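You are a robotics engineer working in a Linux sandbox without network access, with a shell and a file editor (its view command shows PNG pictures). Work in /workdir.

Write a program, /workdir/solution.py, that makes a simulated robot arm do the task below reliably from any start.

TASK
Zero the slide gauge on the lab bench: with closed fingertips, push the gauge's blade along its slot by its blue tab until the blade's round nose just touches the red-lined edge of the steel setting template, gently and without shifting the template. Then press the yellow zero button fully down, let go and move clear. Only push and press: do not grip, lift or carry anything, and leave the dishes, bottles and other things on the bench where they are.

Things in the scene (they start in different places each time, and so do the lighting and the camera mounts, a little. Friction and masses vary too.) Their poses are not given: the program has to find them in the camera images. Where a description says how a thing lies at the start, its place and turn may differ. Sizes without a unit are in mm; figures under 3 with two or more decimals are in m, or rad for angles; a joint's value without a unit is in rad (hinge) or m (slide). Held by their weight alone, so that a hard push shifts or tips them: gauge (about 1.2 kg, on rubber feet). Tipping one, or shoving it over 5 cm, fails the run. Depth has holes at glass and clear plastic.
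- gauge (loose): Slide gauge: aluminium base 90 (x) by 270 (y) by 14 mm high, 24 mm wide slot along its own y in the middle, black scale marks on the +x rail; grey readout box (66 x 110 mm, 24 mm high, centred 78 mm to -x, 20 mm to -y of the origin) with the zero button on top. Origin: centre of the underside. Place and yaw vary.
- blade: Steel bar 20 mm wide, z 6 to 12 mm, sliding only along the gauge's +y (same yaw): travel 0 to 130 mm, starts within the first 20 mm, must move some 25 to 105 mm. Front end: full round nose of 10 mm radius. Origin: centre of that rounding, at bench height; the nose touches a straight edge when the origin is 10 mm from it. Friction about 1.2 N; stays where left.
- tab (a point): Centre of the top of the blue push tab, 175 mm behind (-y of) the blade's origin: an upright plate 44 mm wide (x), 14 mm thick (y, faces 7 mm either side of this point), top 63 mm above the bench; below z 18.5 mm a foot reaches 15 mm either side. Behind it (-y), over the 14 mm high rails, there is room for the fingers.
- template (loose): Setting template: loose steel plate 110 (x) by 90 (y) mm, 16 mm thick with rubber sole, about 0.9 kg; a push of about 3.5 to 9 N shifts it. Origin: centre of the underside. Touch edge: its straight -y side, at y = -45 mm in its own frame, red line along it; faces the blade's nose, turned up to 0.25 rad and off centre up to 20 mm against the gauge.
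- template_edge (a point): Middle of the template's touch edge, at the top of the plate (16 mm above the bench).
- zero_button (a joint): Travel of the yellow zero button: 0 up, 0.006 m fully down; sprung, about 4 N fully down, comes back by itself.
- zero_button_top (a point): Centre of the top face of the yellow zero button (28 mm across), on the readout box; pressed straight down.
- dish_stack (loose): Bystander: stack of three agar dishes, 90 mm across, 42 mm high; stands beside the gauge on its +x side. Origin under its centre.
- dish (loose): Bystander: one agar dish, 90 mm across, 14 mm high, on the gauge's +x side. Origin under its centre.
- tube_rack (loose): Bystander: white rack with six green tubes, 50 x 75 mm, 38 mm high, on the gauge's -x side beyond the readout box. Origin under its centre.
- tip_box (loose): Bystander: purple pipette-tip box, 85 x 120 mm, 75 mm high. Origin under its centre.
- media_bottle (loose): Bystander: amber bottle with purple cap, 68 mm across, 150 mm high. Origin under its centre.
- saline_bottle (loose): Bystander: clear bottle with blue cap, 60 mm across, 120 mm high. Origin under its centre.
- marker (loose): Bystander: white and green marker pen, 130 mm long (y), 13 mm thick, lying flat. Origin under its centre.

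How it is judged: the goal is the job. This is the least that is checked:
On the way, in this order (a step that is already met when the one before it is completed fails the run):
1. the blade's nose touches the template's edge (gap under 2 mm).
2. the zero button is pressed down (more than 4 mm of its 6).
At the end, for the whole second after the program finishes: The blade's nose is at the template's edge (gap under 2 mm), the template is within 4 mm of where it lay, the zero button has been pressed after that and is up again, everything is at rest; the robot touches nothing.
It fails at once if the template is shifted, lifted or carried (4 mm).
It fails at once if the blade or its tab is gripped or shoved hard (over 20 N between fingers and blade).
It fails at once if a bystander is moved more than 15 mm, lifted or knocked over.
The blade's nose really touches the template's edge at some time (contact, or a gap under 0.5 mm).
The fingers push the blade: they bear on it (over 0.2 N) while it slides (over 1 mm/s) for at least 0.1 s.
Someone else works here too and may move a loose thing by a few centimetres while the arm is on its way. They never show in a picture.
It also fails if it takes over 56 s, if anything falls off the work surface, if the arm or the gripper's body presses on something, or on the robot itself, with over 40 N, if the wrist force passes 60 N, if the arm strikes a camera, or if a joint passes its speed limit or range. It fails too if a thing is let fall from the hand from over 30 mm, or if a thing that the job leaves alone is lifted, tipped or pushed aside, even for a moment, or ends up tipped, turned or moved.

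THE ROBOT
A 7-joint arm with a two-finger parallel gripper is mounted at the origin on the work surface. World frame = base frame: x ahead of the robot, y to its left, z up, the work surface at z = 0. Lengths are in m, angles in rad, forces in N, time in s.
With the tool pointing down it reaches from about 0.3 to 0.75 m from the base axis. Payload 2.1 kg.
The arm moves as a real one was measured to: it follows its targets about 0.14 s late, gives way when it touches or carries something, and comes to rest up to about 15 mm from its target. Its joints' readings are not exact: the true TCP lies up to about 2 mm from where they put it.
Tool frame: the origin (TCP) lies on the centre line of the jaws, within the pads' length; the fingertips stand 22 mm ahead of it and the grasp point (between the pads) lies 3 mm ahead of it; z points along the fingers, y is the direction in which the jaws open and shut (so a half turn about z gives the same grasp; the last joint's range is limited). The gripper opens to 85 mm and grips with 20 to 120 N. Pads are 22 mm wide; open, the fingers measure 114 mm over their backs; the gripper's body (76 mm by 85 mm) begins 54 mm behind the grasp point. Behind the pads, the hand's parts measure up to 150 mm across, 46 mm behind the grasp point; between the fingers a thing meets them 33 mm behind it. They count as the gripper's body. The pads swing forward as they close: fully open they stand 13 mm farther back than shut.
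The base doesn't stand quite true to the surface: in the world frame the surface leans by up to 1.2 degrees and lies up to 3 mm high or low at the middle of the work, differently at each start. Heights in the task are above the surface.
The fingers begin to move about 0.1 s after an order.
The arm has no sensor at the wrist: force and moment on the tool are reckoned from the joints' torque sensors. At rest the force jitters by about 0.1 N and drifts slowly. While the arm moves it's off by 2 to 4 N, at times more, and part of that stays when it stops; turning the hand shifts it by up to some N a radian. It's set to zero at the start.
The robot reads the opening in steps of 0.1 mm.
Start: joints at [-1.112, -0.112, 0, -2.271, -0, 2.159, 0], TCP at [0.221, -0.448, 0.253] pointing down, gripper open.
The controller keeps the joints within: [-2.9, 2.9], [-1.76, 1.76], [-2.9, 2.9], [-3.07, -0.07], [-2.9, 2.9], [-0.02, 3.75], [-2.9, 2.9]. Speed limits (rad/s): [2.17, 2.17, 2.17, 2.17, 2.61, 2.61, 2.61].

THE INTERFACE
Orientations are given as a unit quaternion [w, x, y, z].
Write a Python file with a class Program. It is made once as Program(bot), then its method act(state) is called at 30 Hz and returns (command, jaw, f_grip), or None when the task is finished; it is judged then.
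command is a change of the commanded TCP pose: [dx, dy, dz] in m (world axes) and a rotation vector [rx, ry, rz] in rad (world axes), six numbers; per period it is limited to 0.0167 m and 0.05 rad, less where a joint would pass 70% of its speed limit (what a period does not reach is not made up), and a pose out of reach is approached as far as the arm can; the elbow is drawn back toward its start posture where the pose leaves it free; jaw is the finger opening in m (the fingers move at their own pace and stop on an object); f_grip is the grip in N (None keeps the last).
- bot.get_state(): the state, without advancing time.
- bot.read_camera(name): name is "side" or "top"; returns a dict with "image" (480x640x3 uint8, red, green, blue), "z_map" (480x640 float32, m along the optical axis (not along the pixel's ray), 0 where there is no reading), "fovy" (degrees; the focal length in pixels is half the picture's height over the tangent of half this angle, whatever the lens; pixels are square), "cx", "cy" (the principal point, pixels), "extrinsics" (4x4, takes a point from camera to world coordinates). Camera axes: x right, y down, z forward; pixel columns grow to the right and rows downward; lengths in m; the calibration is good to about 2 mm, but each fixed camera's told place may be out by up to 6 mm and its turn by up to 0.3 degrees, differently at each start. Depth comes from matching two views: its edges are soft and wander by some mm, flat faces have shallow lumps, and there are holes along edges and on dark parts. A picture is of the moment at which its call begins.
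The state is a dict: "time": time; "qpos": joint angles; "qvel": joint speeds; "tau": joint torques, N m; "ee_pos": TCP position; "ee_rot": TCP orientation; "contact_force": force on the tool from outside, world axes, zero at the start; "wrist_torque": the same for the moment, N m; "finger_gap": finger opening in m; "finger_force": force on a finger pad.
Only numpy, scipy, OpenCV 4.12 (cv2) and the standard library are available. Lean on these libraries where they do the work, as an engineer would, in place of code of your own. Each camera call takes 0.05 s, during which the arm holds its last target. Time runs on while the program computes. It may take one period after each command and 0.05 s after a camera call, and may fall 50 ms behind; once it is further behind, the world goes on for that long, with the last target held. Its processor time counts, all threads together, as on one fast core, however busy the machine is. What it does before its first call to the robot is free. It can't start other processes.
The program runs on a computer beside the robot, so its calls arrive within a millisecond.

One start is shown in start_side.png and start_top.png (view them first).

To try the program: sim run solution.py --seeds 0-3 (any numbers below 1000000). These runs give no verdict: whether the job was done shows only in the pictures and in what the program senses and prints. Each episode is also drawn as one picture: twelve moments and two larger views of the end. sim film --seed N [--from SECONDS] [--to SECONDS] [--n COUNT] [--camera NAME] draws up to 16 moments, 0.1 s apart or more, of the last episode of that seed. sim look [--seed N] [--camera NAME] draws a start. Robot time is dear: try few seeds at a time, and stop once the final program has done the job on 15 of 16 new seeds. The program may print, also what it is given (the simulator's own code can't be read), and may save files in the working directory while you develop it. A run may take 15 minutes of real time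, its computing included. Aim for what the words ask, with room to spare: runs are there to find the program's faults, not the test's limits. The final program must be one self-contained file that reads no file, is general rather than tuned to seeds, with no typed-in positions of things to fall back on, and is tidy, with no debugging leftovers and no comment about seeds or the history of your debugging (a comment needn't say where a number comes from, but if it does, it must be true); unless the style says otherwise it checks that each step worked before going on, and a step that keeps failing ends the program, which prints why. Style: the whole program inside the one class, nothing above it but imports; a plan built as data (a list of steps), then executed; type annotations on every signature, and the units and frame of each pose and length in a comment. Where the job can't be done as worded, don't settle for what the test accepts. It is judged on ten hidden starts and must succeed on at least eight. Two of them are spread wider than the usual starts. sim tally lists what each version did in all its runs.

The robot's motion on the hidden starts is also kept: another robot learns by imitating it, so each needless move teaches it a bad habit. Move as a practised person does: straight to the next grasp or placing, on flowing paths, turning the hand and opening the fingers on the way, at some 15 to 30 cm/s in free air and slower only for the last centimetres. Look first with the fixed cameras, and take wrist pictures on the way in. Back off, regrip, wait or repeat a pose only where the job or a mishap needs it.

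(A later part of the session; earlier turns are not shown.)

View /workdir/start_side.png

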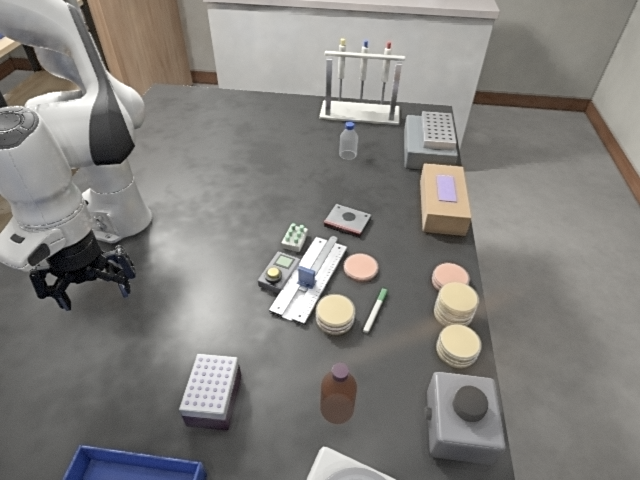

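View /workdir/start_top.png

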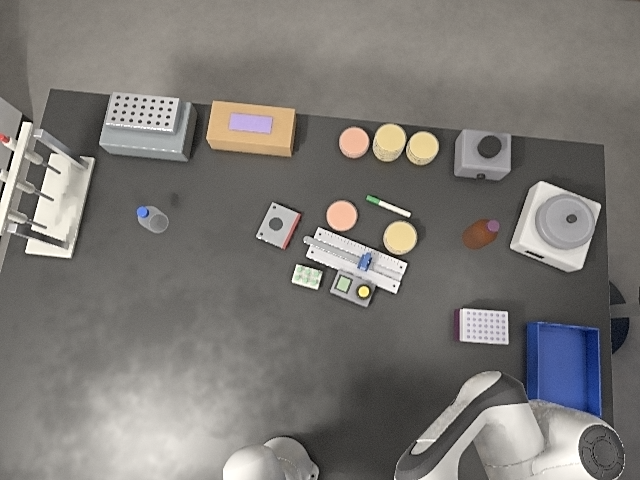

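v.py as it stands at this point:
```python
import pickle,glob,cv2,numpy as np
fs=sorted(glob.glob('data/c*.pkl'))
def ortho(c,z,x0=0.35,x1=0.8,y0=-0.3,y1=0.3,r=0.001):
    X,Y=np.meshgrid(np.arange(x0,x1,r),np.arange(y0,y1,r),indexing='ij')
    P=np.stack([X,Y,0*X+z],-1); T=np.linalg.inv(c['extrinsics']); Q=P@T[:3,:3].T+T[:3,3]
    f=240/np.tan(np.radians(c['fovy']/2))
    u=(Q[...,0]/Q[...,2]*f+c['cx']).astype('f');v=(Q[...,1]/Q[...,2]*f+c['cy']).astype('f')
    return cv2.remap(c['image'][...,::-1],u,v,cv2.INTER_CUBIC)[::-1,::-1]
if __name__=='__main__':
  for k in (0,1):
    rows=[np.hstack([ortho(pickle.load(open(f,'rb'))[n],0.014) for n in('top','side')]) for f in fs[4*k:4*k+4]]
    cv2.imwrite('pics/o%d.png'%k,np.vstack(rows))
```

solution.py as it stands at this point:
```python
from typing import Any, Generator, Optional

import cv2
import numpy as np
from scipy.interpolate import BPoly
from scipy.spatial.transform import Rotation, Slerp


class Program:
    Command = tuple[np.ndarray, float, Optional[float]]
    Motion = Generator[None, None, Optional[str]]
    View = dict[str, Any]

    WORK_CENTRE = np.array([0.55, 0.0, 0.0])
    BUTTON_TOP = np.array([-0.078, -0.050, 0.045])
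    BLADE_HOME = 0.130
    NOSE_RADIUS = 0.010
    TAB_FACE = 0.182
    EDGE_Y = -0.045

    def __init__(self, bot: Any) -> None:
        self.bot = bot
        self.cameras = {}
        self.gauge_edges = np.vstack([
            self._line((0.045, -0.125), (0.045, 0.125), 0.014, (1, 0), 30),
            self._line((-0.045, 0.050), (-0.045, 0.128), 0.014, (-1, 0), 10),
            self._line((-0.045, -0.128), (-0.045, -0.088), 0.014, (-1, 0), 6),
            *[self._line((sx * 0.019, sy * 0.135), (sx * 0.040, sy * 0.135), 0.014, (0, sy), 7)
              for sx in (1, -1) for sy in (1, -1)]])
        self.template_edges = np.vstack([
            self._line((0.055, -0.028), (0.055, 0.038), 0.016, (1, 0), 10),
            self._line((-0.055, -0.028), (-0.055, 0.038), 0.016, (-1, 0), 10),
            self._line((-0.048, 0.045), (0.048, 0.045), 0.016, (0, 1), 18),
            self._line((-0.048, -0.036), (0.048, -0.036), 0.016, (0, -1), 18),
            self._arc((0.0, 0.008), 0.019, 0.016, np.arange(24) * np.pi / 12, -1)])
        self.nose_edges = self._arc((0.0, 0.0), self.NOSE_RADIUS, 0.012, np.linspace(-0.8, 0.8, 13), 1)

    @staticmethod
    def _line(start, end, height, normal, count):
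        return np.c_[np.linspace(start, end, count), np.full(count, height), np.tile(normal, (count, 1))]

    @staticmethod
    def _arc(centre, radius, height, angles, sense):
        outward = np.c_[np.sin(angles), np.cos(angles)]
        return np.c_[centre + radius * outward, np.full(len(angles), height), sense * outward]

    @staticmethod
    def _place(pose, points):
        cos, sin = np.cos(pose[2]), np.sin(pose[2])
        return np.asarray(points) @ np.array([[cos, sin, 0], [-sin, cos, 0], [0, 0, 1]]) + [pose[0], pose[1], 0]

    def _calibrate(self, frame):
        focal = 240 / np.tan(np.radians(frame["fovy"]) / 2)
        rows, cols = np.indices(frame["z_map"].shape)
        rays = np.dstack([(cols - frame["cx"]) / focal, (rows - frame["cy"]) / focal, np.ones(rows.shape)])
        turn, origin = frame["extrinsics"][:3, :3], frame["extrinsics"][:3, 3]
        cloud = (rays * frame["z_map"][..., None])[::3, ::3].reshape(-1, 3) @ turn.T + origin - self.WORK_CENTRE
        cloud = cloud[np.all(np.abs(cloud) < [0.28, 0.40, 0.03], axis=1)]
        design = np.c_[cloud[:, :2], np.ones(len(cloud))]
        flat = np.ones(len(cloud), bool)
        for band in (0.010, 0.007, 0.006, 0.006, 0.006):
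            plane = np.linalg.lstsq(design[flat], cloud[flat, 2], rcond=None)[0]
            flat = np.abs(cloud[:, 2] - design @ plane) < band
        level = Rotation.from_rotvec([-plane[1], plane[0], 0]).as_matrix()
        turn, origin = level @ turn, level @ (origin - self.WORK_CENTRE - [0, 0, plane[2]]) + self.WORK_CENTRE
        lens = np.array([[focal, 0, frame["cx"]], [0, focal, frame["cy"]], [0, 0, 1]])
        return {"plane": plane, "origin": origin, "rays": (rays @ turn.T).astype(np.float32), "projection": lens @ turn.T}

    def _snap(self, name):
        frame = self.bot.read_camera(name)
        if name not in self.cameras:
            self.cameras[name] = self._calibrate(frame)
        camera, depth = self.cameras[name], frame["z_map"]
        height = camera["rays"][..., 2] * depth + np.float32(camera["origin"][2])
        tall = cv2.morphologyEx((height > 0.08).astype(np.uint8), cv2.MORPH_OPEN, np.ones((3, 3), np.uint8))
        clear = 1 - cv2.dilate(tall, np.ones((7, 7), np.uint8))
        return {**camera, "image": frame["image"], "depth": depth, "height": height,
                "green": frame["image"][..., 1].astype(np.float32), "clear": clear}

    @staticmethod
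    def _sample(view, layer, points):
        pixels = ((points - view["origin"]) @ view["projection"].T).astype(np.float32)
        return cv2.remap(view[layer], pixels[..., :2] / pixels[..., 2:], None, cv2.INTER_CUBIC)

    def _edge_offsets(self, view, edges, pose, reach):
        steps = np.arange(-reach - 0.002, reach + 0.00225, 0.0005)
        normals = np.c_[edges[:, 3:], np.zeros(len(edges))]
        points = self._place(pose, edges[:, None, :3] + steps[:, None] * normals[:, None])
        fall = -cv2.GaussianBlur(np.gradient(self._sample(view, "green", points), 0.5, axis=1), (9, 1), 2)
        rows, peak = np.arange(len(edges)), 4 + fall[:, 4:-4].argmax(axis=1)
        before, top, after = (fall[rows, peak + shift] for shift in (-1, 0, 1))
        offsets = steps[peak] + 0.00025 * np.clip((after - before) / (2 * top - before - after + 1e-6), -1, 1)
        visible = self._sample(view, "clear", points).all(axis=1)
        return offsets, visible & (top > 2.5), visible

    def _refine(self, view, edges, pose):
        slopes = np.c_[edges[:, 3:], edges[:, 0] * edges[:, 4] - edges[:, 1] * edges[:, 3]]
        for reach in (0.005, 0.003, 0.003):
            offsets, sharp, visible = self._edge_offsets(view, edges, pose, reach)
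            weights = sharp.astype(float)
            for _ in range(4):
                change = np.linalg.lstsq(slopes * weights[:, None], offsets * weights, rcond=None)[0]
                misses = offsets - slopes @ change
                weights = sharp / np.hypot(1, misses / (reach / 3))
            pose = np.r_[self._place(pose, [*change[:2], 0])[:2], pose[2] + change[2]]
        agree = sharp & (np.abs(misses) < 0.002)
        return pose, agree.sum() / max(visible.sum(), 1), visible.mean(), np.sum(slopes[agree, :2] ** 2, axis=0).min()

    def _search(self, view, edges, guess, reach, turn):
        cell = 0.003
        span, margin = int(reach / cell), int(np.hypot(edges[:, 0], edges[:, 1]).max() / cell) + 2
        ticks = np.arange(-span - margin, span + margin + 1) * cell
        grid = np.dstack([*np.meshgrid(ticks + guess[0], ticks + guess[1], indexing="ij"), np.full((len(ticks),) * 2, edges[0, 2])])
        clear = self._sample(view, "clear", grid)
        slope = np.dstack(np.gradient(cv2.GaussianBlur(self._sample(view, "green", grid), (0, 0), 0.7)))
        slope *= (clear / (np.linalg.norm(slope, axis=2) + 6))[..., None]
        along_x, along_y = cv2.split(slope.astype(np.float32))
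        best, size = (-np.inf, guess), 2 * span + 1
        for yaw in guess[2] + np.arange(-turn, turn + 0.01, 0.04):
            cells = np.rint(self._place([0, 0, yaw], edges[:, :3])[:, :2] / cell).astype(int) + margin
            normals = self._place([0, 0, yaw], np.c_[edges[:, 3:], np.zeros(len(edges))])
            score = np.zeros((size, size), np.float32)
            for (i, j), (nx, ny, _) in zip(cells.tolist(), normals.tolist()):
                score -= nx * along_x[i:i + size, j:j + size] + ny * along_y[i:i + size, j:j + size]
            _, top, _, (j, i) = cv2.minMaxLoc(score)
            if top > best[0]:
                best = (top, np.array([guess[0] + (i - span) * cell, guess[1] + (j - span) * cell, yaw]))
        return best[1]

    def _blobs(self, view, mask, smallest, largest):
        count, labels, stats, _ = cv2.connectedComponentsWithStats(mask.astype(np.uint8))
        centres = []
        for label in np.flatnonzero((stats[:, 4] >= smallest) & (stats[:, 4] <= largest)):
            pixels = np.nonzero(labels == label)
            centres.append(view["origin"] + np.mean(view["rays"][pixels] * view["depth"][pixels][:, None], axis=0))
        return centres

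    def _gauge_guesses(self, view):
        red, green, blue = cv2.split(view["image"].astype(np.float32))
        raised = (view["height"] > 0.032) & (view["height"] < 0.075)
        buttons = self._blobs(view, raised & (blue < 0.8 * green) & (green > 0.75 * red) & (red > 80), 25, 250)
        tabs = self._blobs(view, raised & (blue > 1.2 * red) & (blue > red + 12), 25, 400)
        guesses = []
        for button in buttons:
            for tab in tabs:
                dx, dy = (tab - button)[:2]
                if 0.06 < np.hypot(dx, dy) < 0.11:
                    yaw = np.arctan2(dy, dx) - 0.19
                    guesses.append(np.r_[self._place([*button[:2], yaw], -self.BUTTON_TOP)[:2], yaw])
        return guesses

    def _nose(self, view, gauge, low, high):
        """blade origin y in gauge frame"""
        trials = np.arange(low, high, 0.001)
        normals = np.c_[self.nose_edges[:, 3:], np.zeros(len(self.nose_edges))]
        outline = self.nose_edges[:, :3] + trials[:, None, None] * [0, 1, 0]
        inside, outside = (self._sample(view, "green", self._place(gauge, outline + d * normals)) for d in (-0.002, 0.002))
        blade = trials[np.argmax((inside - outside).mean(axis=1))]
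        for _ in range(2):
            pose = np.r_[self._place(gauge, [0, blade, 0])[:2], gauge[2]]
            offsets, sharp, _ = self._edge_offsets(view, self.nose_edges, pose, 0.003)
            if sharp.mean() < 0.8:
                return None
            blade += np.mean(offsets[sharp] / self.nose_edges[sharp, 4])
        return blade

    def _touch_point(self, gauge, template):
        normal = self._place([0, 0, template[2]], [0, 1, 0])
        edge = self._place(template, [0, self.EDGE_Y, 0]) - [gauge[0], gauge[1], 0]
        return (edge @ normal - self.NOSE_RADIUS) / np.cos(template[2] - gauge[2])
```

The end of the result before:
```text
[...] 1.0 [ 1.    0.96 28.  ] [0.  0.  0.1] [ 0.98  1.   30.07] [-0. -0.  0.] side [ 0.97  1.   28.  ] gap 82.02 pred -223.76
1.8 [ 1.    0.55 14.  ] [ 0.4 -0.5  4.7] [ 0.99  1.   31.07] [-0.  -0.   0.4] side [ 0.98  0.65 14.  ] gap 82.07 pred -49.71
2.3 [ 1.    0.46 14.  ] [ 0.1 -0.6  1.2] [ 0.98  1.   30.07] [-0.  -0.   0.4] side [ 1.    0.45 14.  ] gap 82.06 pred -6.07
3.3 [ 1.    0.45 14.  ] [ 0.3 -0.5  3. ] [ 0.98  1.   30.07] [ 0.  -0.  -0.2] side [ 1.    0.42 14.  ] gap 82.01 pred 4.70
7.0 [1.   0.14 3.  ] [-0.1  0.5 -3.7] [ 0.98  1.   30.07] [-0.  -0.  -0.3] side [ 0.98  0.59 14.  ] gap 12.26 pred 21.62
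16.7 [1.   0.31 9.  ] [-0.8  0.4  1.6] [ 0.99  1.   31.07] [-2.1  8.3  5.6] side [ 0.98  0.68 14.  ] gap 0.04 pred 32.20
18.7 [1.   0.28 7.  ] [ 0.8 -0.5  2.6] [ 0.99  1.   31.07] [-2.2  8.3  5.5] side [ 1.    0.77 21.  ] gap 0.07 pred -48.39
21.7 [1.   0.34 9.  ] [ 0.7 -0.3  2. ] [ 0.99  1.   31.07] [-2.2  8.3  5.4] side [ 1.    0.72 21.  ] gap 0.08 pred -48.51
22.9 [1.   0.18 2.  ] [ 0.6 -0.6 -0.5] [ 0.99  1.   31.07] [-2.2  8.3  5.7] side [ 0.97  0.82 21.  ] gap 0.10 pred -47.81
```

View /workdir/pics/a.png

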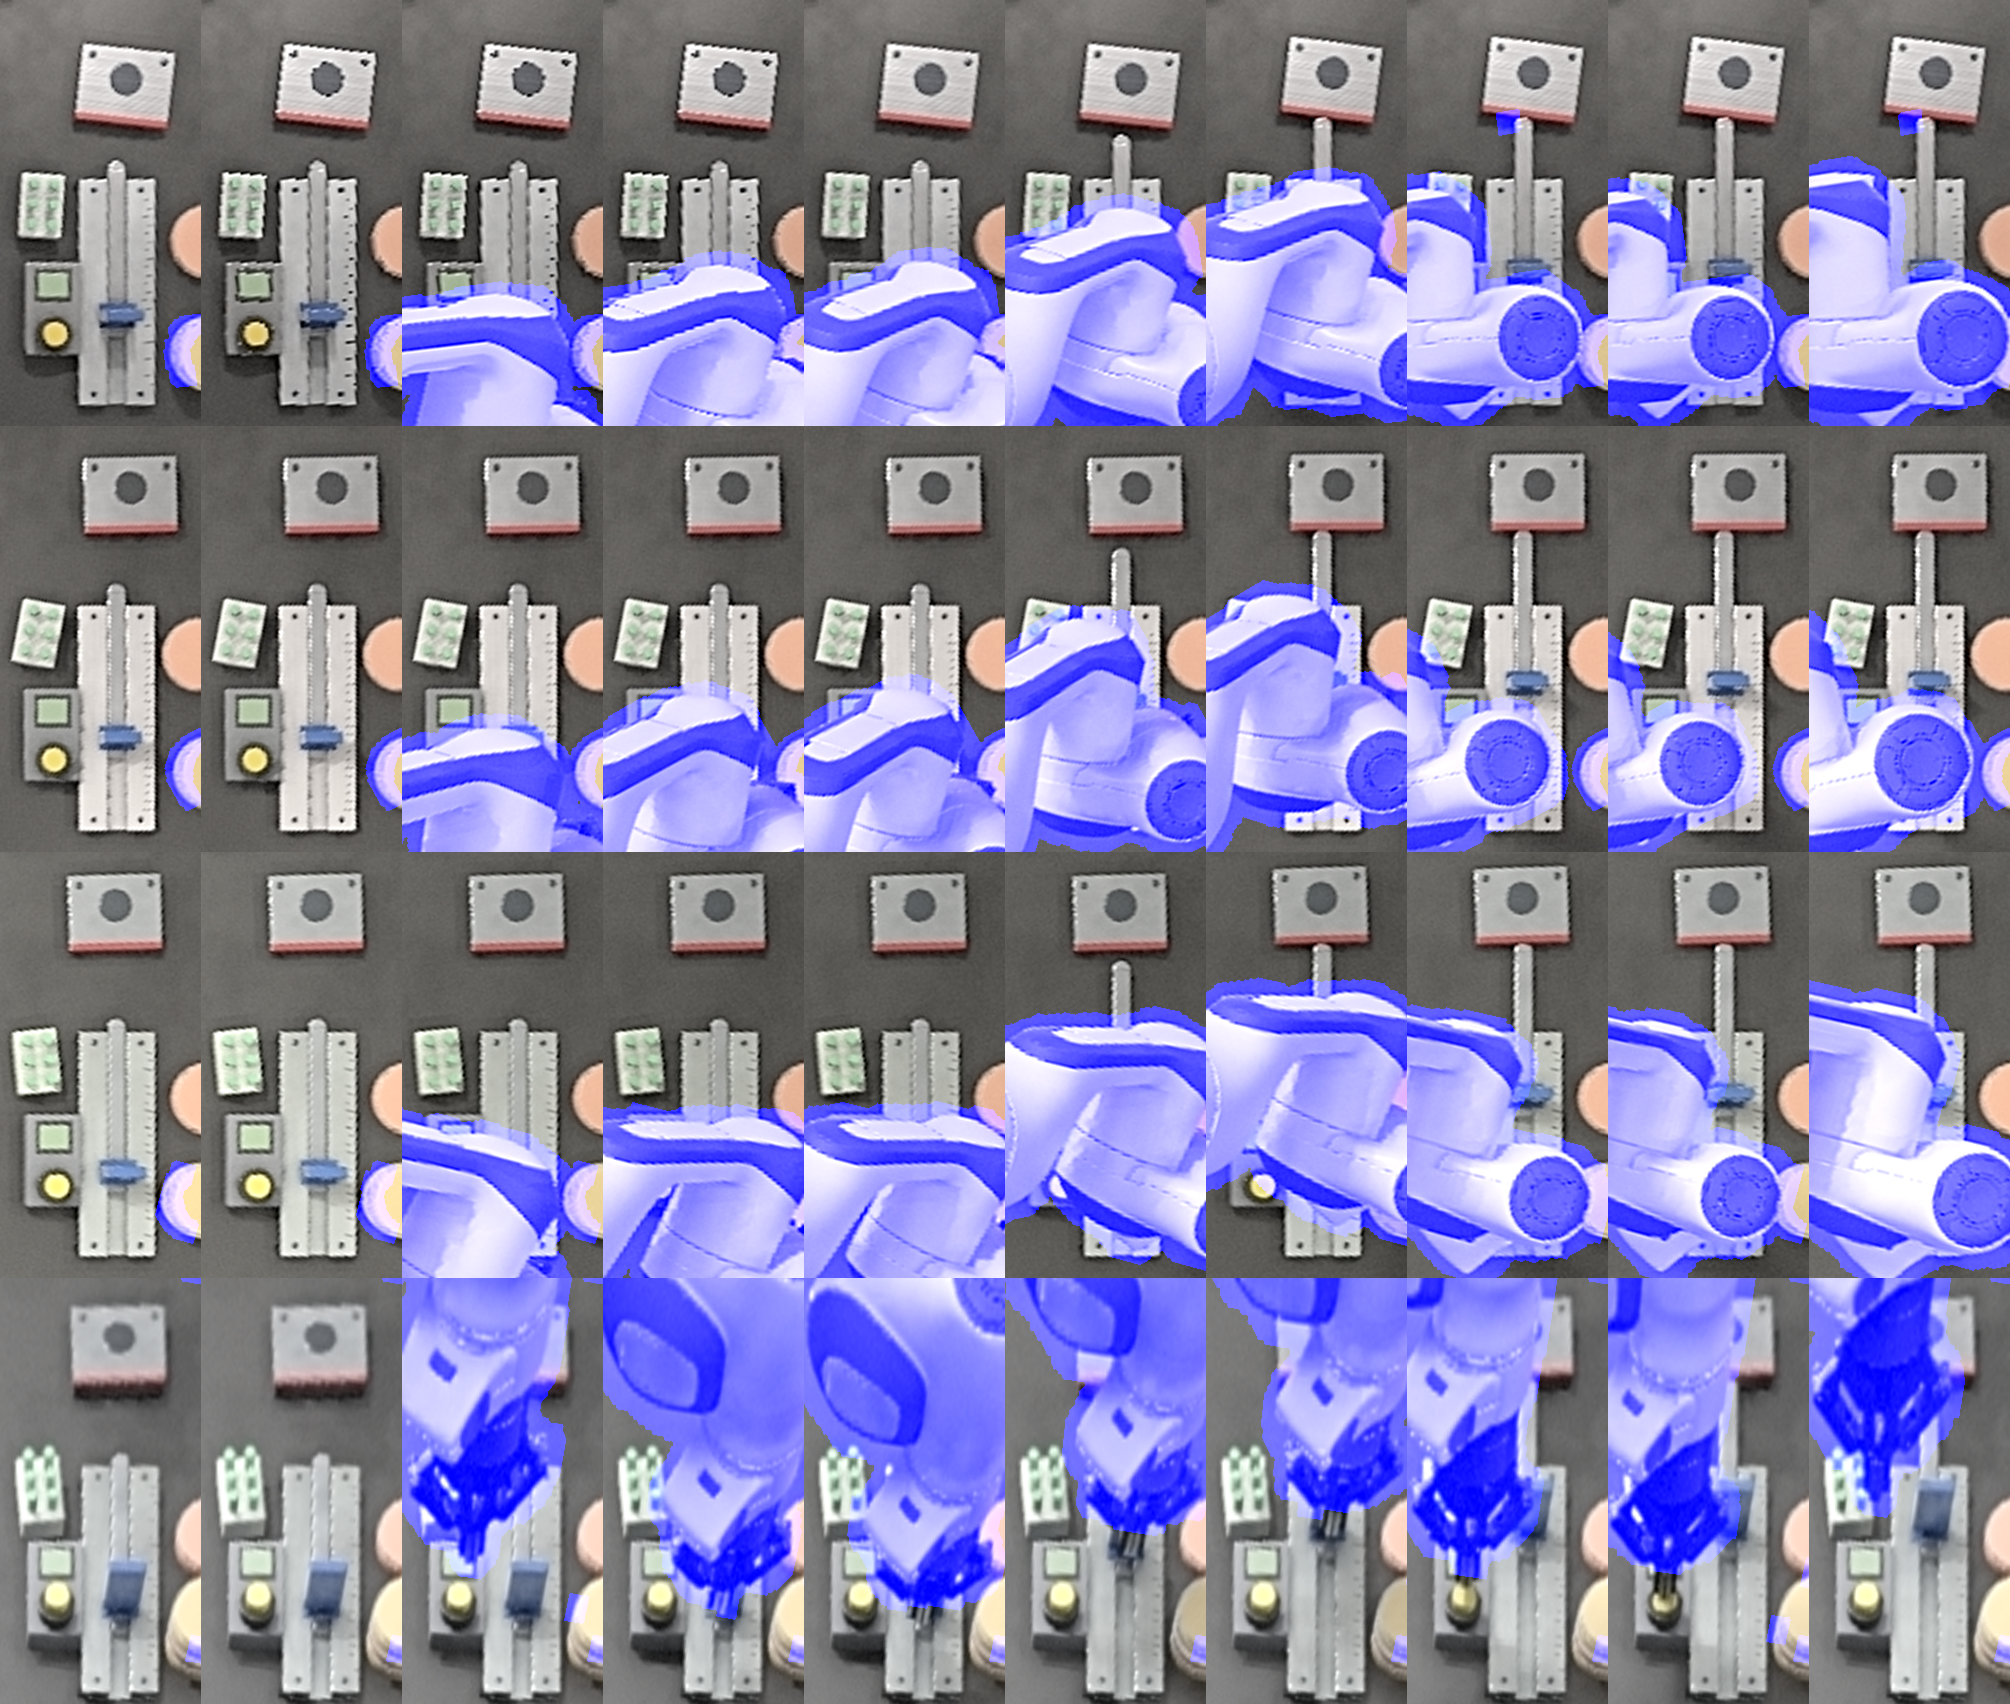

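```bash
cd /workdir; cp solution.py perc0.py; cat > solution.py <<'E'
from typing import Any, Callable, Generator, Optional

import cv2
import numpy as np
from numpy.typing import ArrayLike
from scipy.interpolate import BPoly
from scipy.spatial.transform import Rotation


class Program:
    """Zero the slide gauge: push its blade up to the template, then press the zero button.

    The cameras tell where to slow down. The arm is soft, so the touch itself shows as the
    fingertips falling behind their target, well before the force could shift the template.

    Lengths are in m, angles in rad, times in s and forces in N. Frames:
      bench    the world frame levelled onto the bench top, so z is height above the bench
      gauge    origin under the centre of the gauge, y along the slot towards the nose, z up
      template origin under the centre of the template, touch edge on its -y side, z up
    A "pose" is (x, y, yaw) of a thing in the bench frame. "Edges" are rows of
    (x, y, z, nx, ny) in the thing's own frame: a point on an outline and the direction in
    which the picture turns darker there. The "blade" position is the gauge-frame y of the
    centre of the nose's rounding. The "tip" is the middle of the closed fingertips.
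    """

    View = dict[str, Any]
    # Yields one command a period; returns None on success, or else what went wrong.
    Motion = Generator[np.ndarray, None, Optional[str]]

    # Robot
    PERIOD = 1 / 30                              # s
    LAG = 0.14                                   # s by which the arm follows its target
    MAX_STEP = 0.016                             # m of command per period
    MAX_TURN = 0.045                             # rad of command per period
    TRIM_GAIN = 2.5                              # 1/s, works off the arm's standing error
    WRIST_RANGE = 2.6                            # rad of the last joint that may be used
    TIP = np.array([0.0, 0.0, 0.022])            # m, tool frame
    GRIP = 20.0                                  # N, the fingers stay shut and empty

    # Things
    WORK_CENTRE = np.array([0.55, 0.0, 0.0])     # m, world frame; the bench is levelled about it
    BUTTON_TOP = np.array([-0.078, -0.050, 0.045])  # m, gauge frame
    BUTTON_TRAVEL = 0.006                        # m
    BLADE_RANGE = (0.135, 0.265)                 # m, gauge y
    NOSE_RADIUS = 0.010                          # m
    TOUCH_EDGE = np.linspace([-0.055, -0.045, 0], [0.055, -0.045, 0], 221)  # m, template frame

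    # Motion
    LEAN = 0.26                                  # rad; the wrist trails, leaving the nose in view
    PUSH_HEIGHT = 0.040                          # m, bench z of the tip: mid-way up the tab
    TIP_TO_BLADE = 0.175 + 0.007 + 0.011         # m, gauge y: to the tab, its face, half a pad
    RUN_UP = 0.014                               # m, gauge y, left between fingers and tab
    HOVER = 0.011                                # m above the button, where the press starts
    CAMERA_ERROR = 0.008                         # m, how far cameras and arm may disagree
    CREEP_ZONE = 0.005                           # m of gap that is closed at creeping speed
    STALL_WINDOW = 0.0022                        # m of target advance that a stall is judged on
    GAP_LIMIT = 0.0018                           # m of gap in a picture that still is a touch
    SHIFT_LIMIT = 0.002                          # m by which a thing counts as moved
    PRESS_FORCE = 6.0                            # N, more than the button's spring
    FORCE_LIMIT = 12.0                           # N of rise at which a push is given up
    LOOK_EVERY = 0.3                             # s
    FREE_SPEED = 0.28                            # m/s
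    MEET_SPEED = 0.035                           # m/s
    PUSH_SPEED = 0.06                            # m/s
    CREEP_SPEED = 0.006                          # m/s
    PRESS_SPEED = 0.02                           # m/s
    ACCELERATION = 0.45                          # m/s^2

    def __init__(self, bot: Any) -> None:
        self.bot = bot
        self.plan = [
            {"name": "survey the bench", "run": self._survey, "tries": 3, "redo_from": 0},
            {"name": "reach behind the tab", "run": self._reach_tab, "tries": 3, "redo_from": 1},
            {"name": "push the blade to the template", "run": self._push_blade, "tries": 3, "redo_from": 1},
            {"name": "reach over the button", "run": self._reach_button, "tries": 3, "redo_from": 3},
            {"name": "press the button", "run": self._press_button, "tries": 3, "redo_from": 3},
            {"name": "let go and move clear", "run": self._move_clear, "tries": 2, "redo_from": 1},
        ]
        self.commands = self._execute()

        # Outlines, in m in each thing's own frame.
        self.gauge_edges = np.vstack([
            self._line((0.045, -0.125), (0.045, 0.125), 0.014, (1, 0), 30),
            self._line((-0.045, 0.050), (-0.045, 0.128), 0.014, (-1, 0), 10),
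            self._line((-0.045, -0.128), (-0.045, -0.088), 0.014, (-1, 0), 6),
            *[self._line((sx * 0.019, sy * 0.135), (sx * 0.040, sy * 0.135), 0.014, (0, sy), 7)
              for sx in (1, -1) for sy in (1, -1)]])
        self.template_edges = np.vstack([
            self._line((0.055, -0.028), (0.055, 0.038), 0.016, (1, 0), 10),
            self._line((-0.055, -0.028), (-0.055, 0.038), 0.016, (-1, 0), 10),
            self._line((-0.048, 0.045), (0.048, 0.045), 0.016, (0, 1), 18),
            self._line((-0.048, -0.036), (0.048, -0.036), 0.016, (0, -1), 18),       # the red line
            self._arc((0.0, 0.008), 0.019, 0.016, np.arange(24) * np.pi / 12, -1)])  # the dark disc
        self.nose_edges = self._arc((0.0, 0.0), self.NOSE_RADIUS, 0.012, np.linspace(-0.8, 0.8, 13), 1)

        self.cameras: dict[str, dict[str, np.ndarray]] = {}
        self.bench_turn = Rotation.identity()    # bench axes to world axes
        self.bench_rise = np.zeros(3)            # m, world frame, of the bench at WORK_CENTRE
        self.gauge = np.zeros(3)                 # pose
        self.template = np.zeros(3)              # pose
        self.blade = 0.0                         # m, gauge y
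        self.tip_to_blade = self.TIP_TO_BLADE    # m, gauge y; measured while pushing
        self.last_look = -np.inf                 # s

        self.state: dict[str, Any] = {}
        # (s, m, turn): targets of the tip so far, bench frame.
        self.targets: list[tuple[float, np.ndarray, Rotation]] = []
        self.velocity = np.zeros(3)              # m/s, bench frame, of the target

    def act(self, state: dict[str, Any]) -> Optional[tuple[np.ndarray, float, float]]:
        self.state = state
        command = next(self.commands, None)
        return None if command is None else (command, 0.0, self.GRIP)

    # ------------------------------------------------------------------ the plan

    def _execute(self) -> Generator[np.ndarray, None, None]:
        """Run the plan; a failed step is redone until it is out of tries."""
        failures = [0] * len(self.plan)
        index = 0
        while index < len(self.plan):
            step = self.plan[index]
            problem = yield from step["run"]()
            if problem is None:
                index += 1
                continue
            failures[index] += 1
            if failures[index] == step["tries"]:
                print(f"Gave up, could not {step['name']}: {problem}")
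                if self.targets:
                    yield from self._withdraw()
                return
            print(f"Trying again to {step['name']}: {problem}")
            index = step["redo_from"]
        print("Gauge zeroed.")

    def _survey(self) -> Motion:
        """Find the bench, gauge, blade and template while the fingers start to close."""
        yield np.zeros(6)
        self.cameras.clear()
        top, side = self._snap("top"), self._snap("side")
        found = (self._locate(top, self.gauge_edges, guess, 0.03, 0.24) for guess in self._gauge_guesses(top))
        gauge = next((pose for pose in found if pose is not None), None)
        if gauge is None:
            return "the gauge is not to be seen"
        self.gauge = gauge
        template = self._locate(top, self.template_edges, self._ahead(0.26), 0.09, 0.48)
        if template is None:
            return "the template is not to be seen"
        self.template = template
        blade = self._find_blade(top, self.BLADE_RANGE[0] - 0.004, self._touch_position())
        if blade is None:
            return "the blade's nose is not to be seen"
        self.blade = blade
        self._merge_cameras(side)
        problem = self._check_travel()
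        if problem is None:
            self.targets = [(self.state["time"], *self._hand())]
        return problem

    def _reach_tab(self) -> Motion:
        """Swing in behind the tab and arrive moving along the slot; follow the gauge if it is moved."""
        while True:
            goal = np.array([0.0, self.blade - self.TIP_TO_BLADE - self.RUN_UP, self.PUSH_HEIGHT])  # m, gauge frame
            start = self._to_gauge(self.targets[-1][1])
            above = np.array([0.0, goal[1] - 0.04, max(start[2], 0.12)])
            onward = self._to_gauge(self.targets[-1][1] + 0.15 * self.velocity)
            route = [onward, np.r_[(onward + above)[:2] / 2, above[2]], above, goal + [0, -0.035, 0], goal]
            turn = self._hand_turn(self.LEAN, goal)
            interrupted = yield from self._glide(route, turn, self.MEET_SPEED, self._gauge_moved)
            if not interrupted:
                break
        miss = self._to_gauge(self._hand()[0]) - goal
        if self.state["finger_gap"] > 0.004:
            return "the fingers did not close"
        if abs(miss[0]) > 0.012 or not -0.012 < miss[2] < 0.016:
            return f"the fingertips are off the tab's line by {np.round(miss[::2] * 1000)} mm"
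        return self._check_travel()

    def _push_blade(self) -> Motion:
        """Push along the slot, slow to a creep just short of the template and stop at the touch."""
        axis = self._place([0, 0, self.gauge[2]], [0, 1, 0])  # bench frame
        turn, speed = self.targets[-1][2], self.MEET_SPEED
        rest_force, rest_blade = self._force() @ axis, self.blade
        doubt = self.CAMERA_ERROR                # m by which the gap may be smaller than reckoned
        self.tip_to_blade = self.TIP_TO_BLADE
        trail: list[tuple[float, float]] = []    # m, gauge y: lagged target and tip
        while True:
            tip = self._to_gauge(self._hand()[0])[1]
            gap = self._touch_position() - (tip + self.tip_to_blade)
            if self._look_due() and gap > self.CREEP_ZONE + 0.003:
                view = self._snap("top")
                self._track_template(view)
                expected = max(self.blade, tip + self.tip_to_blade)
                blade = self._find_blade(view, expected - 0.015, min(expected + 0.015, self._touch_position()))
                if blade is not None:
                    self.blade = blade
                    if blade > rest_blade + 0.003:
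                        self.tip_to_blade, doubt = blade - tip, 0.0
                if (problem := self._check_travel()) is not None:
                    return problem

            trail.append((self._to_gauge(self._lagged_target()[0])[1], tip))
            if gap - doubt < self.CREEP_ZONE and self._stalled(trail):
                break
            if gap + doubt < -0.003:
                return "the blade met nothing where the template should be"
            if rest_force - self._force() @ axis > self.FORCE_LIMIT:
                return "the blade is stuck"

            clear_run = gap - doubt - self.CREEP_ZONE  # m
            limit = speed + 0.2 * self.PERIOD if tip + self.tip_to_blade > rest_blade else speed
            speed = np.clip(self.CREEP_SPEED + 2.4 * clear_run, self.CREEP_SPEED, min(limit, self.PUSH_SPEED))
            self.velocity = speed * axis
            # No trim along the push, where lag is the touch signal, and none at all while creeping.
            trim = (np.eye(3) - np.outer(axis, axis)) if clear_run > 0 else None
            yield self._command(self.targets[-1][1] + self.velocity * self._elapsed(speed), turn, trim)

        self.velocity = np.zeros(3)
        self.blade = self._touch_position()
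        yield self._command(self.targets[-1][1] - self.STALL_WINDOW * axis, turn, None)
        return self._check_touch()

    def _reach_button(self) -> Motion:
        """Draw back from the tab and arc over the button, arriving upright and on the way down."""
        start = self._to_gauge(self.targets[-1][1])
        goal = self._button() + [0, 0, self.HOVER]  # m, gauge frame
        leave = [0, -0.04, 0] if abs(start[0]) < 0.03 else [0, 0, 0.03]
        route = [start + leave, np.r_[(start + leave + goal)[:2] / 2, 0.09], goal + [0, 0, 0.04], goal + [0, 0, 0.02], goal]
        yield from self._glide(route, self._hand_turn(0.0, goal), self.PRESS_SPEED)
        miss = np.linalg.norm((self._to_gauge(self._hand()[0]) - goal)[:2])
        return f"the fingertips are {miss * 1000:.0f} mm beside the button" if miss > 0.010 else None

    def _press_button(self) -> Motion:
        """Press straight down until the button is on its stop."""
        bottom = self.BUTTON_TOP[2] - self.BUTTON_TRAVEL  # m, bench z
        trail: list[tuple[float, float]] = []    # m downward: lagged target and tip
        free_forces = [self._force()[2]]         # N, read while still above the button
        self.velocity = np.array([0.0, 0.0, -self.PRESS_SPEED])
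        while True:
            height = self._hand()[0][2]
            trail.append((-self._lagged_target()[0][2], -height))
            if height > self.BUTTON_TOP[2] + 0.004:
                free_forces.append(self._force()[2])
            if self._stalled(trail) and self._force()[2] - np.median(free_forces) > self.PRESS_FORCE:
                break
            if self.targets[-1][1][2] < bottom - 0.03:
                return "the fingertips met no stop"
            yield self._command(self.targets[-1][1] + self.velocity * self.PERIOD, self.targets[-1][2], np.diag([1, 1, 0]))
        self.velocity = np.zeros(3)
        if abs(height - bottom) > self.CAMERA_ERROR + 0.002:
            return f"the fingertips stopped {(height - bottom) * 1000:.0f} mm from the button's lowest height"
        return None

    def _move_clear(self) -> Motion:
        """Rise off the button and make sure that the nose still lies against the template."""
        yield from self._withdraw()
        if self._hand()[0][2] < 0.08:
            return "the hand did not come clear"
        return self._check_touch()

    # ------------------------------------------------------------------ checks

    def _check_travel(self) -> Optional[str]:
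        if self._touch_position() > self.BLADE_RANGE[1] + 0.002:
            return "the template's edge is out of the blade's reach"
        return None

    def _check_touch(self) -> Optional[str]:
        """See that the nose is at the edge and the template has stayed, as far as the arm leaves them in view."""
        view, before = self._snap("top"), self.template
        self._track_template(view)
        blade = self._find_blade(view, self.blade - 0.02, self.blade + 0.005)
        if blade is not None:
            self.blade = blade
        shift = np.linalg.norm((self.template - before)[:2])
        if shift > self.SHIFT_LIMIT:
            print(f"The template has moved by {shift * 1000:.1f} mm.")
        gap = self._touch_position() - self.blade
        return f"the nose is {gap * 1000:.1f} mm from the edge" if gap > self.GAP_LIMIT else None

    def _stalled(self, trail: list[tuple[float, float]]) -> bool:
        """Whether the tip stood nearly still while its target advanced; trail holds both, in m along the motion."""
        target, tip = trail[-1]
        for old_target, old_tip in reversed(trail):
            if target - old_target >= self.STALL_WINDOW:
                return tip - old_tip < 0.25 * (target - old_target)
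        return False

    # ------------------------------------------------------------------ motion

    def _hand(self) -> tuple[np.ndarray, Rotation]:
        """Measured tip position (m) and tool orientation, bench frame."""
        turn = Rotation.from_quat(self.state["ee_rot"], scalar_first=True)
        tip = self.state["ee_pos"] + turn.apply(self.TIP) - self.WORK_CENTRE - self.bench_rise
        return self.bench_turn.apply(tip, inverse=True) + self.WORK_CENTRE, self.bench_turn.inv() * turn

    def _force(self) -> np.ndarray:
        """Force on the tool, N, bench frame."""
        return self.bench_turn.apply(np.array(self.state["contact_force"]), inverse=True)

    def _hand_turn(self, lean: float, goal: np.ndarray) -> Rotation:
        """Tool orientation (bench frame) at goal (m, gauge frame): pads' narrow side to the tab, tips leading by lean (rad)."""
        x, y, _ = self._place(self.gauge, goal)
        yaws = self.gauge[2] + np.array([-np.pi / 2, np.pi / 2])
        wrists = np.abs(self._wrap(np.arctan2(y, x) - yaws))  # rad, the last joint's angle for each yaw
        heading = self.targets[-1][2].apply([1, 0, 0])
        costs = np.abs(self._wrap(yaws - np.arctan2(heading[1], heading[0]))) + 2 * np.pi * (wrists > self.WRIST_RANGE)
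        return Rotation.from_euler("ZXZX", [self.gauge[2], lean, 0, 0][:3][:2] + [yaws[costs.argmin()] - self.gauge[2]]) if False else (
            Rotation.from_euler("ZXZ", [self.gauge[2], lean + np.pi, self.gauge[2] - yaws[costs.argmin()]]))

    def _lagged_target(self) -> tuple[np.ndarray, Rotation]:
        """The target (m and orientation, bench frame) that the arm should have reached by now."""
        due = self.state["time"] - self.LAG
        return next((target for target in reversed(self.targets) if target[0] <= due), self.targets[0])[1:]

    def _elapsed(self, speed: float) -> float:
        """Time (s) to advance by at speed (m/s), making up for camera calls as far as one command can."""
        return min(max(self.bot.get_state()["time"] - self.targets[-1][0], self.PERIOD), 3 * self.PERIOD, 0.9 * self.MAX_STEP / speed)

    def _command(self, tip: np.ndarray, turn: Rotation, trim: Optional[np.ndarray]) -> np.ndarray:
        """Command (m and rad, world axes) that takes the target to tip (m) and turn, both bench frame.

        trim projects onto the bench directions in which the arm's error is worked off; None leaves it be.
        """
        _, old_tip, old_turn = self.targets[-1]
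        step = tip - turn.apply(self.TIP) - old_tip + old_turn.apply(self.TIP)
        spin = (turn * old_turn.inv()).as_rotvec()
        if trim is not None:
            (due_tip, due_turn), (real_tip, real_turn) = self._lagged_target(), self._hand()
            step += self.TRIM_GAIN * self.PERIOD * trim @ (due_tip - real_tip)
            spin += self.TRIM_GAIN * self.PERIOD * (due_turn * real_turn.inv()).as_rotvec()
        self.targets.append((self.bot.get_state()["time"], tip, turn))
        return self.bench_turn.apply([step, spin]).ravel()

    def _glide(self, route: list[np.ndarray], turn: Rotation, end_speed: float,
               interrupt: Optional[Callable[[], bool]] = None) -> Generator[np.ndarray, None, bool]:
        """Follow the Bezier curve with control points route (m, gauge frame), turning to turn (bench frame).

        Arrives at end_speed (m/s). On the last stretch interrupt is asked now and then; returns True if it ended the move.
        """
        _, start, start_turn = self.targets[-1]
        curve = BPoly(np.vstack([start, self._place(self.gauge, route)])[:, None], [0, 1])(np.linspace(0, 1, 200))
        along = np.r_[0, np.cumsum(np.linalg.norm(np.diff(curve, axis=0), axis=1))]  # m
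        spin = (turn * start_turn.inv()).as_rotvec() / (0.9 * along[-1])             # rad per m
        top_speed = min(self.FREE_SPEED, 0.7 * self.MAX_TURN / self.PERIOD / (np.linalg.norm(spin) + 1e-9))
        done, speed = 0.0, np.linalg.norm(self.velocity)
        while done < along[-1]:
            left = along[-1] - done
            if interrupt is not None and left < 0.25 and self._look_due() and interrupt():
                return True
            braking = np.sqrt(end_speed ** 2 + 2 * self.ACCELERATION * left * left / (left + 0.03))
            speed = min(speed + 1.5 * self.ACCELERATION * self.PERIOD, top_speed, braking)
            elapsed = self._elapsed(speed)
            done = min(done + speed * elapsed, along[-1])
            tip = np.array([np.interp(done, along, coordinate) for coordinate in curve.T])
            heading = tip - self.targets[-1][1]
            self.velocity = speed * heading / (np.linalg.norm(heading) + 1e-12)
            yield self._command(tip, Rotation.from_rotvec(spin * min(done, 0.9 * along[-1])) * start_turn, np.eye(3))
        return False

    def _withdraw(self) -> Generator[np.ndarray, None, None]:
        """Rise clear of the gauge, a little away from the template, and come to rest."""
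        start = self._to_gauge(self.targets[-1][1])
        yield from self._glide([start + [0, 0, 0.06], start + [0, -0.02, 0.10]], self.targets[-1][2], 0.01)
        self.velocity = np.zeros(3)
        for _ in range(round(self.LAG / self.PERIOD)):
            yield self._command(*self.targets[-1][1:], None)

    # ------------------------------------------------------------------ geometry

    @staticmethod
    def _wrap(angles: np.ndarray) -> np.ndarray:
        return (angles + np.pi) % (2 * np.pi) - np.pi

    @staticmethod
    def _place(pose: ArrayLike, points: ArrayLike) -> np.ndarray:
        """Points (m) from the frame of a thing at pose to the bench frame."""
        x, y, yaw = pose
        cos, sin = np.cos(yaw), np.sin(yaw)
        return np.asarray(points) @ np.array([[cos, sin, 0], [-sin, cos, 0], [0, 0, 1]]) + [x, y, 0]

    def _to_gauge(self, points: np.ndarray) -> np.ndarray:
        """Points (m) from the bench frame to the gauge frame."""
        return self._place([0, 0, -self.gauge[2]], points - [self.gauge[0], self.gauge[1], 0])

    def _ahead(self, distance: float) -> np.ndarray:
        """The pose that lies distance (m) along the gauge's y."""
        return np.r_[self._place(self.gauge, [0, distance, 0])[:2], self.gauge[2]]

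    def _touch_position(self) -> float:
        """Blade position (m, gauge y) at which the nose meets the template's edge; infinite if it would miss."""
        x, y, _ = self._to_gauge(self._place(self.template, self.TOUCH_EDGE)).T
        met = np.abs(x) < self.NOSE_RADIUS
        return np.min(y[met] - np.sqrt(self.NOSE_RADIUS ** 2 - x[met] ** 2), initial=np.inf)

    def _button(self) -> np.ndarray:
        """Where the tip meets the button (m, gauge frame), allowing for the camera error found while pushing."""
        error = np.clip(self.tip_to_blade - self.TIP_TO_BLADE, -self.CAMERA_ERROR, self.CAMERA_ERROR)
        return self.BUTTON_TOP - [0, error, 0]

    @staticmethod
    def _line(start: ArrayLike, end: ArrayLike, height: float, normal: ArrayLike, count: int) -> np.ndarray:
        """Edges along a straight line (m, the thing's own frame)."""
        return np.c_[np.linspace(start, end, count), np.full(count, height), np.tile(normal, (count, 1))]

    @staticmethod
    def _arc(centre: ArrayLike, radius: float, height: float, angles: np.ndarray, sense: int) -> np.ndarray:
        """Edges on a circle (m, the thing's own frame; angles from +y); sense is 1 if darker outside, else -1."""
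        outward = np.c_[np.sin(angles), np.cos(angles)]
        return np.c_[centre + radius * outward, np.full(len(angles), height), sense * outward]

    # ------------------------------------------------------------------ cameras

    def _calibrate(self, frame: dict[str, Any]) -> dict[str, np.ndarray]:
        """Fit the bench plane to a depth picture and give the camera's place (m) and rays in the bench frame."""
        rows, cols = np.indices(frame["z_map"].shape, np.float32)
        focal = len(rows) / 2 / np.tan(np.radians(frame["fovy"]) / 2)
        rays = np.dstack([(cols - frame["cx"]) / focal, (rows - frame["cy"]) / focal, np.ones_like(rows)])
        turn, origin = frame["extrinsics"][:3, :3], frame["extrinsics"][:3, 3] - self.WORK_CENTRE
        cloud = (rays[::3, ::3] * frame["z_map"][::3, ::3, None]).reshape(-1, 3) @ turn.T + origin
        cloud = cloud[np.all(np.abs(cloud) < [0.28, 0.40, 0.03], axis=1)]
        design, flat = np.c_[cloud[:, :2], np.ones(len(cloud))], np.ones(len(cloud), bool)
        for band in (0.010, 0.007, 0.006, 0.006, 0.006):  # m
            plane = np.linalg.lstsq(design[flat], cloud[flat, 2], rcond=None)[0]  # two slopes and a height in m
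            flat = np.abs(cloud[:, 2] - design @ plane) < band
        level = Rotation.from_rotvec([-plane[1], plane[0], 0]).as_matrix()
        lens = np.array([[focal, 0, frame["cx"]], [0, focal, frame["cy"]], [0, 0, 1]])
        return {"plane": plane,
                "origin": level @ (origin - [0, 0, plane[2]]) + self.WORK_CENTRE,
                "rays": cv2.transform(rays.astype(np.float32), level @ turn),
                "projection": lens @ (level @ turn).T}

    def _merge_cameras(self, side: View) -> None:
        """The cameras err independently: settle on the bench frame half-way between theirs."""
        plane = (self.cameras["top"]["plane"] + self.cameras["side"]["plane"]) / 2
        self.bench_turn = Rotation.from_rotvec([plane[1], -plane[0], 0])
        self.bench_rise = np.array([0.0, 0.0, plane[2]])
        for edges, pose in ((self.gauge_edges, self.gauge), (self.template_edges, self.template)):
            seen = self._locate(side, edges, pose, 0.025, 0.0)
            if seen is not None:
                half = np.r_[(seen - pose)[:2] / 2, 0]  # m, bench frame
                self.cameras["top"]["origin"] += half
                self.cameras["side"]["origin"] -= half
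                self.gauge, self.template = self.gauge + half, self.template + half
                return

    def _look_due(self) -> bool:
        return self.state["time"] - self.last_look >= self.LOOK_EVERY

    def _snap(self, name: str) -> View:
        """A picture with its heights (m, bench z) and a mask of where the arm is not in the way."""
        self.last_look = self.state["time"]
        frame = self.bot.read_camera(name)
        if name not in self.cameras:
            self.cameras[name] = self._calibrate(frame)
        camera, depth = self.cameras[name], frame["z_map"]
        height = camera["rays"][..., 2] * depth + np.float32(camera["origin"][2])
        tall = cv2.morphologyEx(np.uint8((height > 0.08) & (depth > 0)), cv2.MORPH_OPEN, np.ones((2, 2), np.uint8))
        blank = cv2.morphologyEx(np.uint8(depth == 0), cv2.MORPH_OPEN, np.ones((6, 6), np.uint8))
        return {**camera, "image": frame["image"], "depth": depth, "height": height,
                "green": frame["image"][..., 1].astype(np.float32),
                "clear": 1 - cv2.dilate(tall | blank, np.ones((7, 7), np.uint8))}

    @staticmethod
    def _sample(view: View, layer: str, points: np.ndarray) -> np.ndarray:
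        """A layer of the view at a 2-D array of points (m, bench frame)."""
        pixels = ((points - view["origin"]) @ view["projection"].T).astype(np.float32)
        return cv2.remap(view[layer], pixels[..., :2] / pixels[..., 2:], None, cv2.INTER_CUBIC)

    # ------------------------------------------------------------------ finding things

    def _gauge_moved(self) -> bool:
        """Look again, since someone may move things; True if the gauge is no longer where it was."""
        view = self._snap("top")
        self._track_template(view)
        gauge = self._track(view, self.gauge_edges, self.gauge)
        if gauge is None:
            gauge = self._track(self._snap("side"), self.gauge_edges, self.gauge)
        if gauge is None or np.linalg.norm((gauge - self.gauge) * [1, 1, 0.1]) < 2 * self.SHIFT_LIMIT:
            return False
        self.gauge = gauge
        blade = self._find_blade(view, self.BLADE_RANGE[0] - 0.004, self.blade + 0.02)
        if blade is not None:
            self.blade = blade
        return True

    def _track_template(self, view: View) -> None:
        template = self._track(view, self.template_edges, self.template)
        if template is not None:
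            self.template = template

    def _track(self, view: View, edges: np.ndarray, pose: np.ndarray) -> Optional[np.ndarray]:
        """The pose of a thing last seen at pose, searched for if it is no longer there."""
        same = self._refine(view, edges, pose)
        return same if same is not None else self._locate(view, edges, pose, 0.07, 0.4)

    def _gauge_guesses(self, view: View) -> list[np.ndarray]:
        """Rough gauge poses, one for each yellow button with a blue tab beside it."""
        red, green, blue = cv2.split(view["image"].astype(np.float32))
        raised = (view["height"] > 0.032) & (view["height"] < 0.075)
        buttons = self._blobs(view, raised & (blue < 0.8 * green) & (green > 0.75 * red) & (red > 80), 25, 250)
        tabs = self._blobs(view, raised & (blue > 1.2 * red) & (blue > red + 12), 25, 400)
        bearing = np.arctan2(-0.030 - self.BUTTON_TOP[1], -self.BUTTON_TOP[0])  # rad, gauge frame, button to tab
        guesses = []
        for button in buttons:
            for tab in tabs:
                dx, dy, _ = tab - button
                if 0.06 < np.hypot(dx, dy) < 0.11:
                    yaw = np.arctan2(dy, dx) - bearing
                    guesses.append(np.r_[self._place([*button[:2], yaw], -self.BUTTON_TOP)[:2], yaw])
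        return guesses

    @staticmethod
    def _blobs(view: View, mask: np.ndarray, smallest: int, largest: int) -> list[np.ndarray]:
        """Centres (m, bench frame) of the patches of mask that have smallest to largest pixels."""
        _, labels, stats, _ = cv2.connectedComponentsWithStats(mask.astype(np.uint8))
        areas = stats[:, cv2.CC_STAT_AREA]
        patches = (np.nonzero(labels == label) for label in np.flatnonzero((areas >= smallest) & (areas <= largest)))
        return [view["origin"] + np.mean(view["rays"][patch] * view["depth"][patch][:, None], axis=0) for patch in patches]

    def _locate(self, view: View, edges: np.ndarray, guess: np.ndarray, reach: float, turn: float) -> Optional[np.ndarray]:
        """The pose within reach (m) and turn (rad) of guess at which the outline fits best, if it fits."""
        cell = 0.003  # m
        span, margin = int(reach / cell), int(np.hypot(edges[:, 0], edges[:, 1]).max() / cell) + 2
        ticks = np.arange(-span - margin, span + margin + 1) * cell
        grid = np.dstack(np.meshgrid(ticks + guess[0], ticks + guess[1], edges[0, 2], indexing="ij"))
        slope = np.dstack(np.gradient(cv2.GaussianBlur(self._sample(view, "green", grid), (0, 0), 0.7)))
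        slope *= (self._sample(view, "clear", grid) / (np.linalg.norm(slope, axis=2) + 6))[..., None]
        slope_x, slope_y = cv2.split(slope)
        size, best_score, best = 2 * span + 1, -np.inf, guess
        for yaw in guess[2] + np.arange(-turn, turn + 0.01, 0.04):
            cells = np.rint(self._place([0, 0, yaw], edges[:, :3])[:, :2] / cell).astype(int) + margin
            normals = self._place([0, 0, yaw], self._normals(edges))
            scores = np.zeros((size, size), np.float32)
            for (i, j), (nx, ny, _) in zip(cells.tolist(), normals.tolist()):
                scores -= nx * slope_x[i:i + size, j:j + size] + ny * slope_y[i:i + size, j:j + size]
            _, score, _, (j, i) = cv2.minMaxLoc(scores)
            if score > best_score:
                best_score, best = score, np.array([guess[0] + (i - span) * cell, guess[1] + (j - span) * cell, yaw])
        return self._refine(view, edges, best)

    def _refine(self, view: View, edges: np.ndarray, pose: np.ndarray) -> Optional[np.ndarray]:
        """Fit the outline to the picture, from a pose good to some mm; None unless enough of it agrees."""
        design = np.c_[edges[:, 3:], edges[:, 0] * edges[:, 4] - edges[:, 1] * edges[:, 3]]
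        for reach in (0.005, 0.003, 0.003):  # m
            offsets, sharp, visible = self._edge_offsets(view, edges, pose, reach)
            weights = sharp.astype(float)
            for _ in range(4):
                change = np.linalg.lstsq(design * weights[:, None], offsets * weights, rcond=None)[0]
                misses = offsets - design @ change
                weights = sharp / np.hypot(1, 3 * misses / reach)
            pose = np.r_[self._place(pose, [*change[:2], 0])[:2], pose[2] + change[2]]
        agree = sharp & (np.abs(misses) < 0.002)
        pinned = np.sum(design[agree, :2] ** 2, axis=0).min() >= 9  # edges both across and along
        return pose if pinned and agree.sum() >= 0.7 * visible.sum() else None

    def _find_blade(self, view: View, low: float, high: float) -> Optional[float]:
        """Blade position between low and high (all m, gauge y), from the outline of its nose."""
        trials = np.arange(low, min(high, self.BLADE_RANGE[1]) + 0.002, 0.001)
        if len(trials) == 0:
            return None
        outlines = self.nose_edges[:, :3] + trials[:, None, None] * [0, 1, 0]
        inside, outside = (self._sample(view, "green", self._place(self.gauge, outlines + step * self._normals(self.nose_edges)))
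                           for step in (-0.002, 0.002))
        blade = trials[np.argmax((inside - outside).mean(axis=1))]
        for _ in range(2):
            offsets, sharp, _ = self._edge_offsets(view, self.nose_edges, self._ahead(blade), 0.003)
            if sharp.mean() < 0.8 or offsets[sharp].std() > 0.0012:
                return None
            blade += np.mean(offsets[sharp] / self.nose_edges[sharp, 4])
        return blade

    @staticmethod
    def _normals(edges: np.ndarray) -> np.ndarray:
        return np.c_[edges[:, 3:], np.zeros(len(edges))]

    def _edge_offsets(self, view: View, edges: np.ndarray, pose: np.ndarray,
                      reach: float) -> tuple[np.ndarray, np.ndarray, np.ndarray]:
        """For each edge: the way (m along its normal, within reach) to the steepest darkening, is that sharp, is it in view."""
        pitch, border = 0.0005, 4  # m between samples; samples kept back for smoothing
        count = round(reach / pitch) + border
        steps = np.arange(-count, count + 1) * pitch
        points = self._place(pose, edges[:, None, :3] + steps[:, None] * self._normals(edges)[:, None])
        fall = -cv2.GaussianBlur(np.gradient(self._sample(view, "green", points), axis=1), (2 * border + 1, 1), 2)
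        peaks = border + fall[:, border:-border].argmax(axis=1)
        before, top, after = (fall[np.arange(len(edges)), peaks + shift] for shift in (-1, 0, 1))
        offsets = steps[peaks] + pitch / 2 * np.clip((after - before) / (2 * top - before - after + 1e-6), -1, 1)
        visible = self._sample(view, "clear", points).all(axis=1)
        return offsets, visible & (top > 1.25), visible
E
python3 - <<'E'
s=open('/workdir/solution.py').read()
a=s.index('        return Rotation.from_euler("ZXZX"');b=s.index('    def _lagged_target')
s=s[:a]+'        return Rotation.from_euler("ZXZ", [self.gauge[2], lean + np.pi, self.gauge[2] - yaws[costs.argmin()]])\n\n'+s[b:]
open('/workdir/solution.py','w').write(s)
E
cat > dev_tail.py <<'E'

import pickle
Base=Program
class Program(Base):
    def __init__(s,bot):
        super().__init__(bot);s.log=[];s.ph='';s.frames=[];s.looks=[]
        for st in s.plan: st['run']=s.wrap(st['run'],st['run'].__name__)
    def wrap(s,f,n):
        def g():
            s.ph=n;r=yield from f();return r
        return g
    def _snap(s,n):
        v=super()._snap(n);s.frames.append((s.state['time'],n,s.ph,{k:v[k] for k in('image','depth','origin','projection','clear')}));return v
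    def _find_blade(s,v,a,b):
        r=super()._find_blade(v,a,b);s.looks.append((s.state['time'],s.ph,r,s._touch_position(),s.template.copy()));return r
    def act(s,st):
        r=super().act(st)
        if s.targets: s.log.append(dict(st,ph=s.ph,ref=s.targets[-1][1],tip=s._hand()[0],F=s._force(),g=s.gauge.copy(),q=s.template.copy(),t2b=s.tip_to_blade,touch=s._touch_position(),c=None if r is None else r[0]))
        if r is None:
            k='%.3f'%(s.log[0]['g'][2] if s.log else 9);print('key',k)
            pickle.dump(dict(log=s.log,frames=s.frames,looks=s.looks),open('/workdir/data/r_%s.pkl'%k,'wb'))
        return r
E
cat > t2.py <<'E'
import pickle,glob,time,numpy as np,solution
class B:
    def __init__(s,d):s.d=d
    def read_camera(s,n):return s.d[n]
    def get_state(s):return s.d['state']
for fn in sorted(glob.glob('data/c*.pkl')):
    b=B(pickle.load(open(fn,'rb')));p=solution.Program(b);p.act(b.d['state']);t=time.time();c=p.act(b.d['state']);print(p.gauge,p.blade,p._touch_position(),round(time.time()-t,3),c[0].round(4),p._hand_turn(.26,np.zeros(3)).as_matrix().T[[0,2]].round(2).tolist())
E
OMP_NUM_THREADS=1 python3 t2.py
```

```text
[ 0.57641228 -0.05823626 -0.23104344] 0.14781507792058537 0.19218196934563972 0.167 [ 0.0006  0.0005  0.      0.0004  0.     -0.001 ] [[-0.22, -0.94, -0.26], [0.06, 0.25, -0.97]]
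[ 0.59137985 -0.1120631   0.41095338] 0.13608230913694003 0.20443916363983616 0.109 [ 0.0007  0.0004  0.      0.0004  0.0001 -0.0001] [[0.39, -0.89, -0.26], [-0.1, 0.24, -0.97]]
[0.61768976 0.03826367 0.22545921] 0.14057014891302475 0.22253008591163254 0.086 [ 0.0006  0.0005 -0.      0.0003  0.0001 -0.0003] [[0.22, -0.94, -0.26], [-0.06, 0.25, -0.97]]
[ 0.51212359 -0.11494681 -0.53772075] 0.15142343980073045 0.21183290774016747 0.099 [ 0.0005  0.0005  0.      0.0005 -0.     -0.0018] [[-0.49, -0.83, -0.26], [0.13, 0.22, -0.97]]
[ 0.51822342 -0.14113414 -0.05306259] 0.13585393706076915 0.1991795365183659 0.095 [ 0.0006  0.0004  0.      0.0005  0.0001 -0.0009] [[-0.05, -0.97, -0.26], [0.01, 0.26, -0.97]]
[ 0.51903664 -0.15021059 -0.7401037 ] 0.14598655649007322 0.22102719397490572 0.103 [ 0.0005  0.0005 -0.      0.0005 -0.0001 -0.0023] [[-0.65, -0.71, -0.26], [0.17, 0.19, -0.97]]
[ 0.49663236 -0.05697574 -0.04248803] 0.15496333864213221 0.21573237124265313 0.093 [ 0.0005  0.0005 -0.      0.0004  0.0001 -0.0008] [[-0.04, -0.97, -0.26], [0.01, 0.26, -0.97]]
[ 0.58644532 -0.00703649  0.05511174] 0.14074588742329333 0.1796145804334448 0.16 [ 0.0006  0.0005  0.      0.0004  0.0001 -0.0006] [[0.05, -0.96, -0.26], [-0.01, 0.26, -0.97]]
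```

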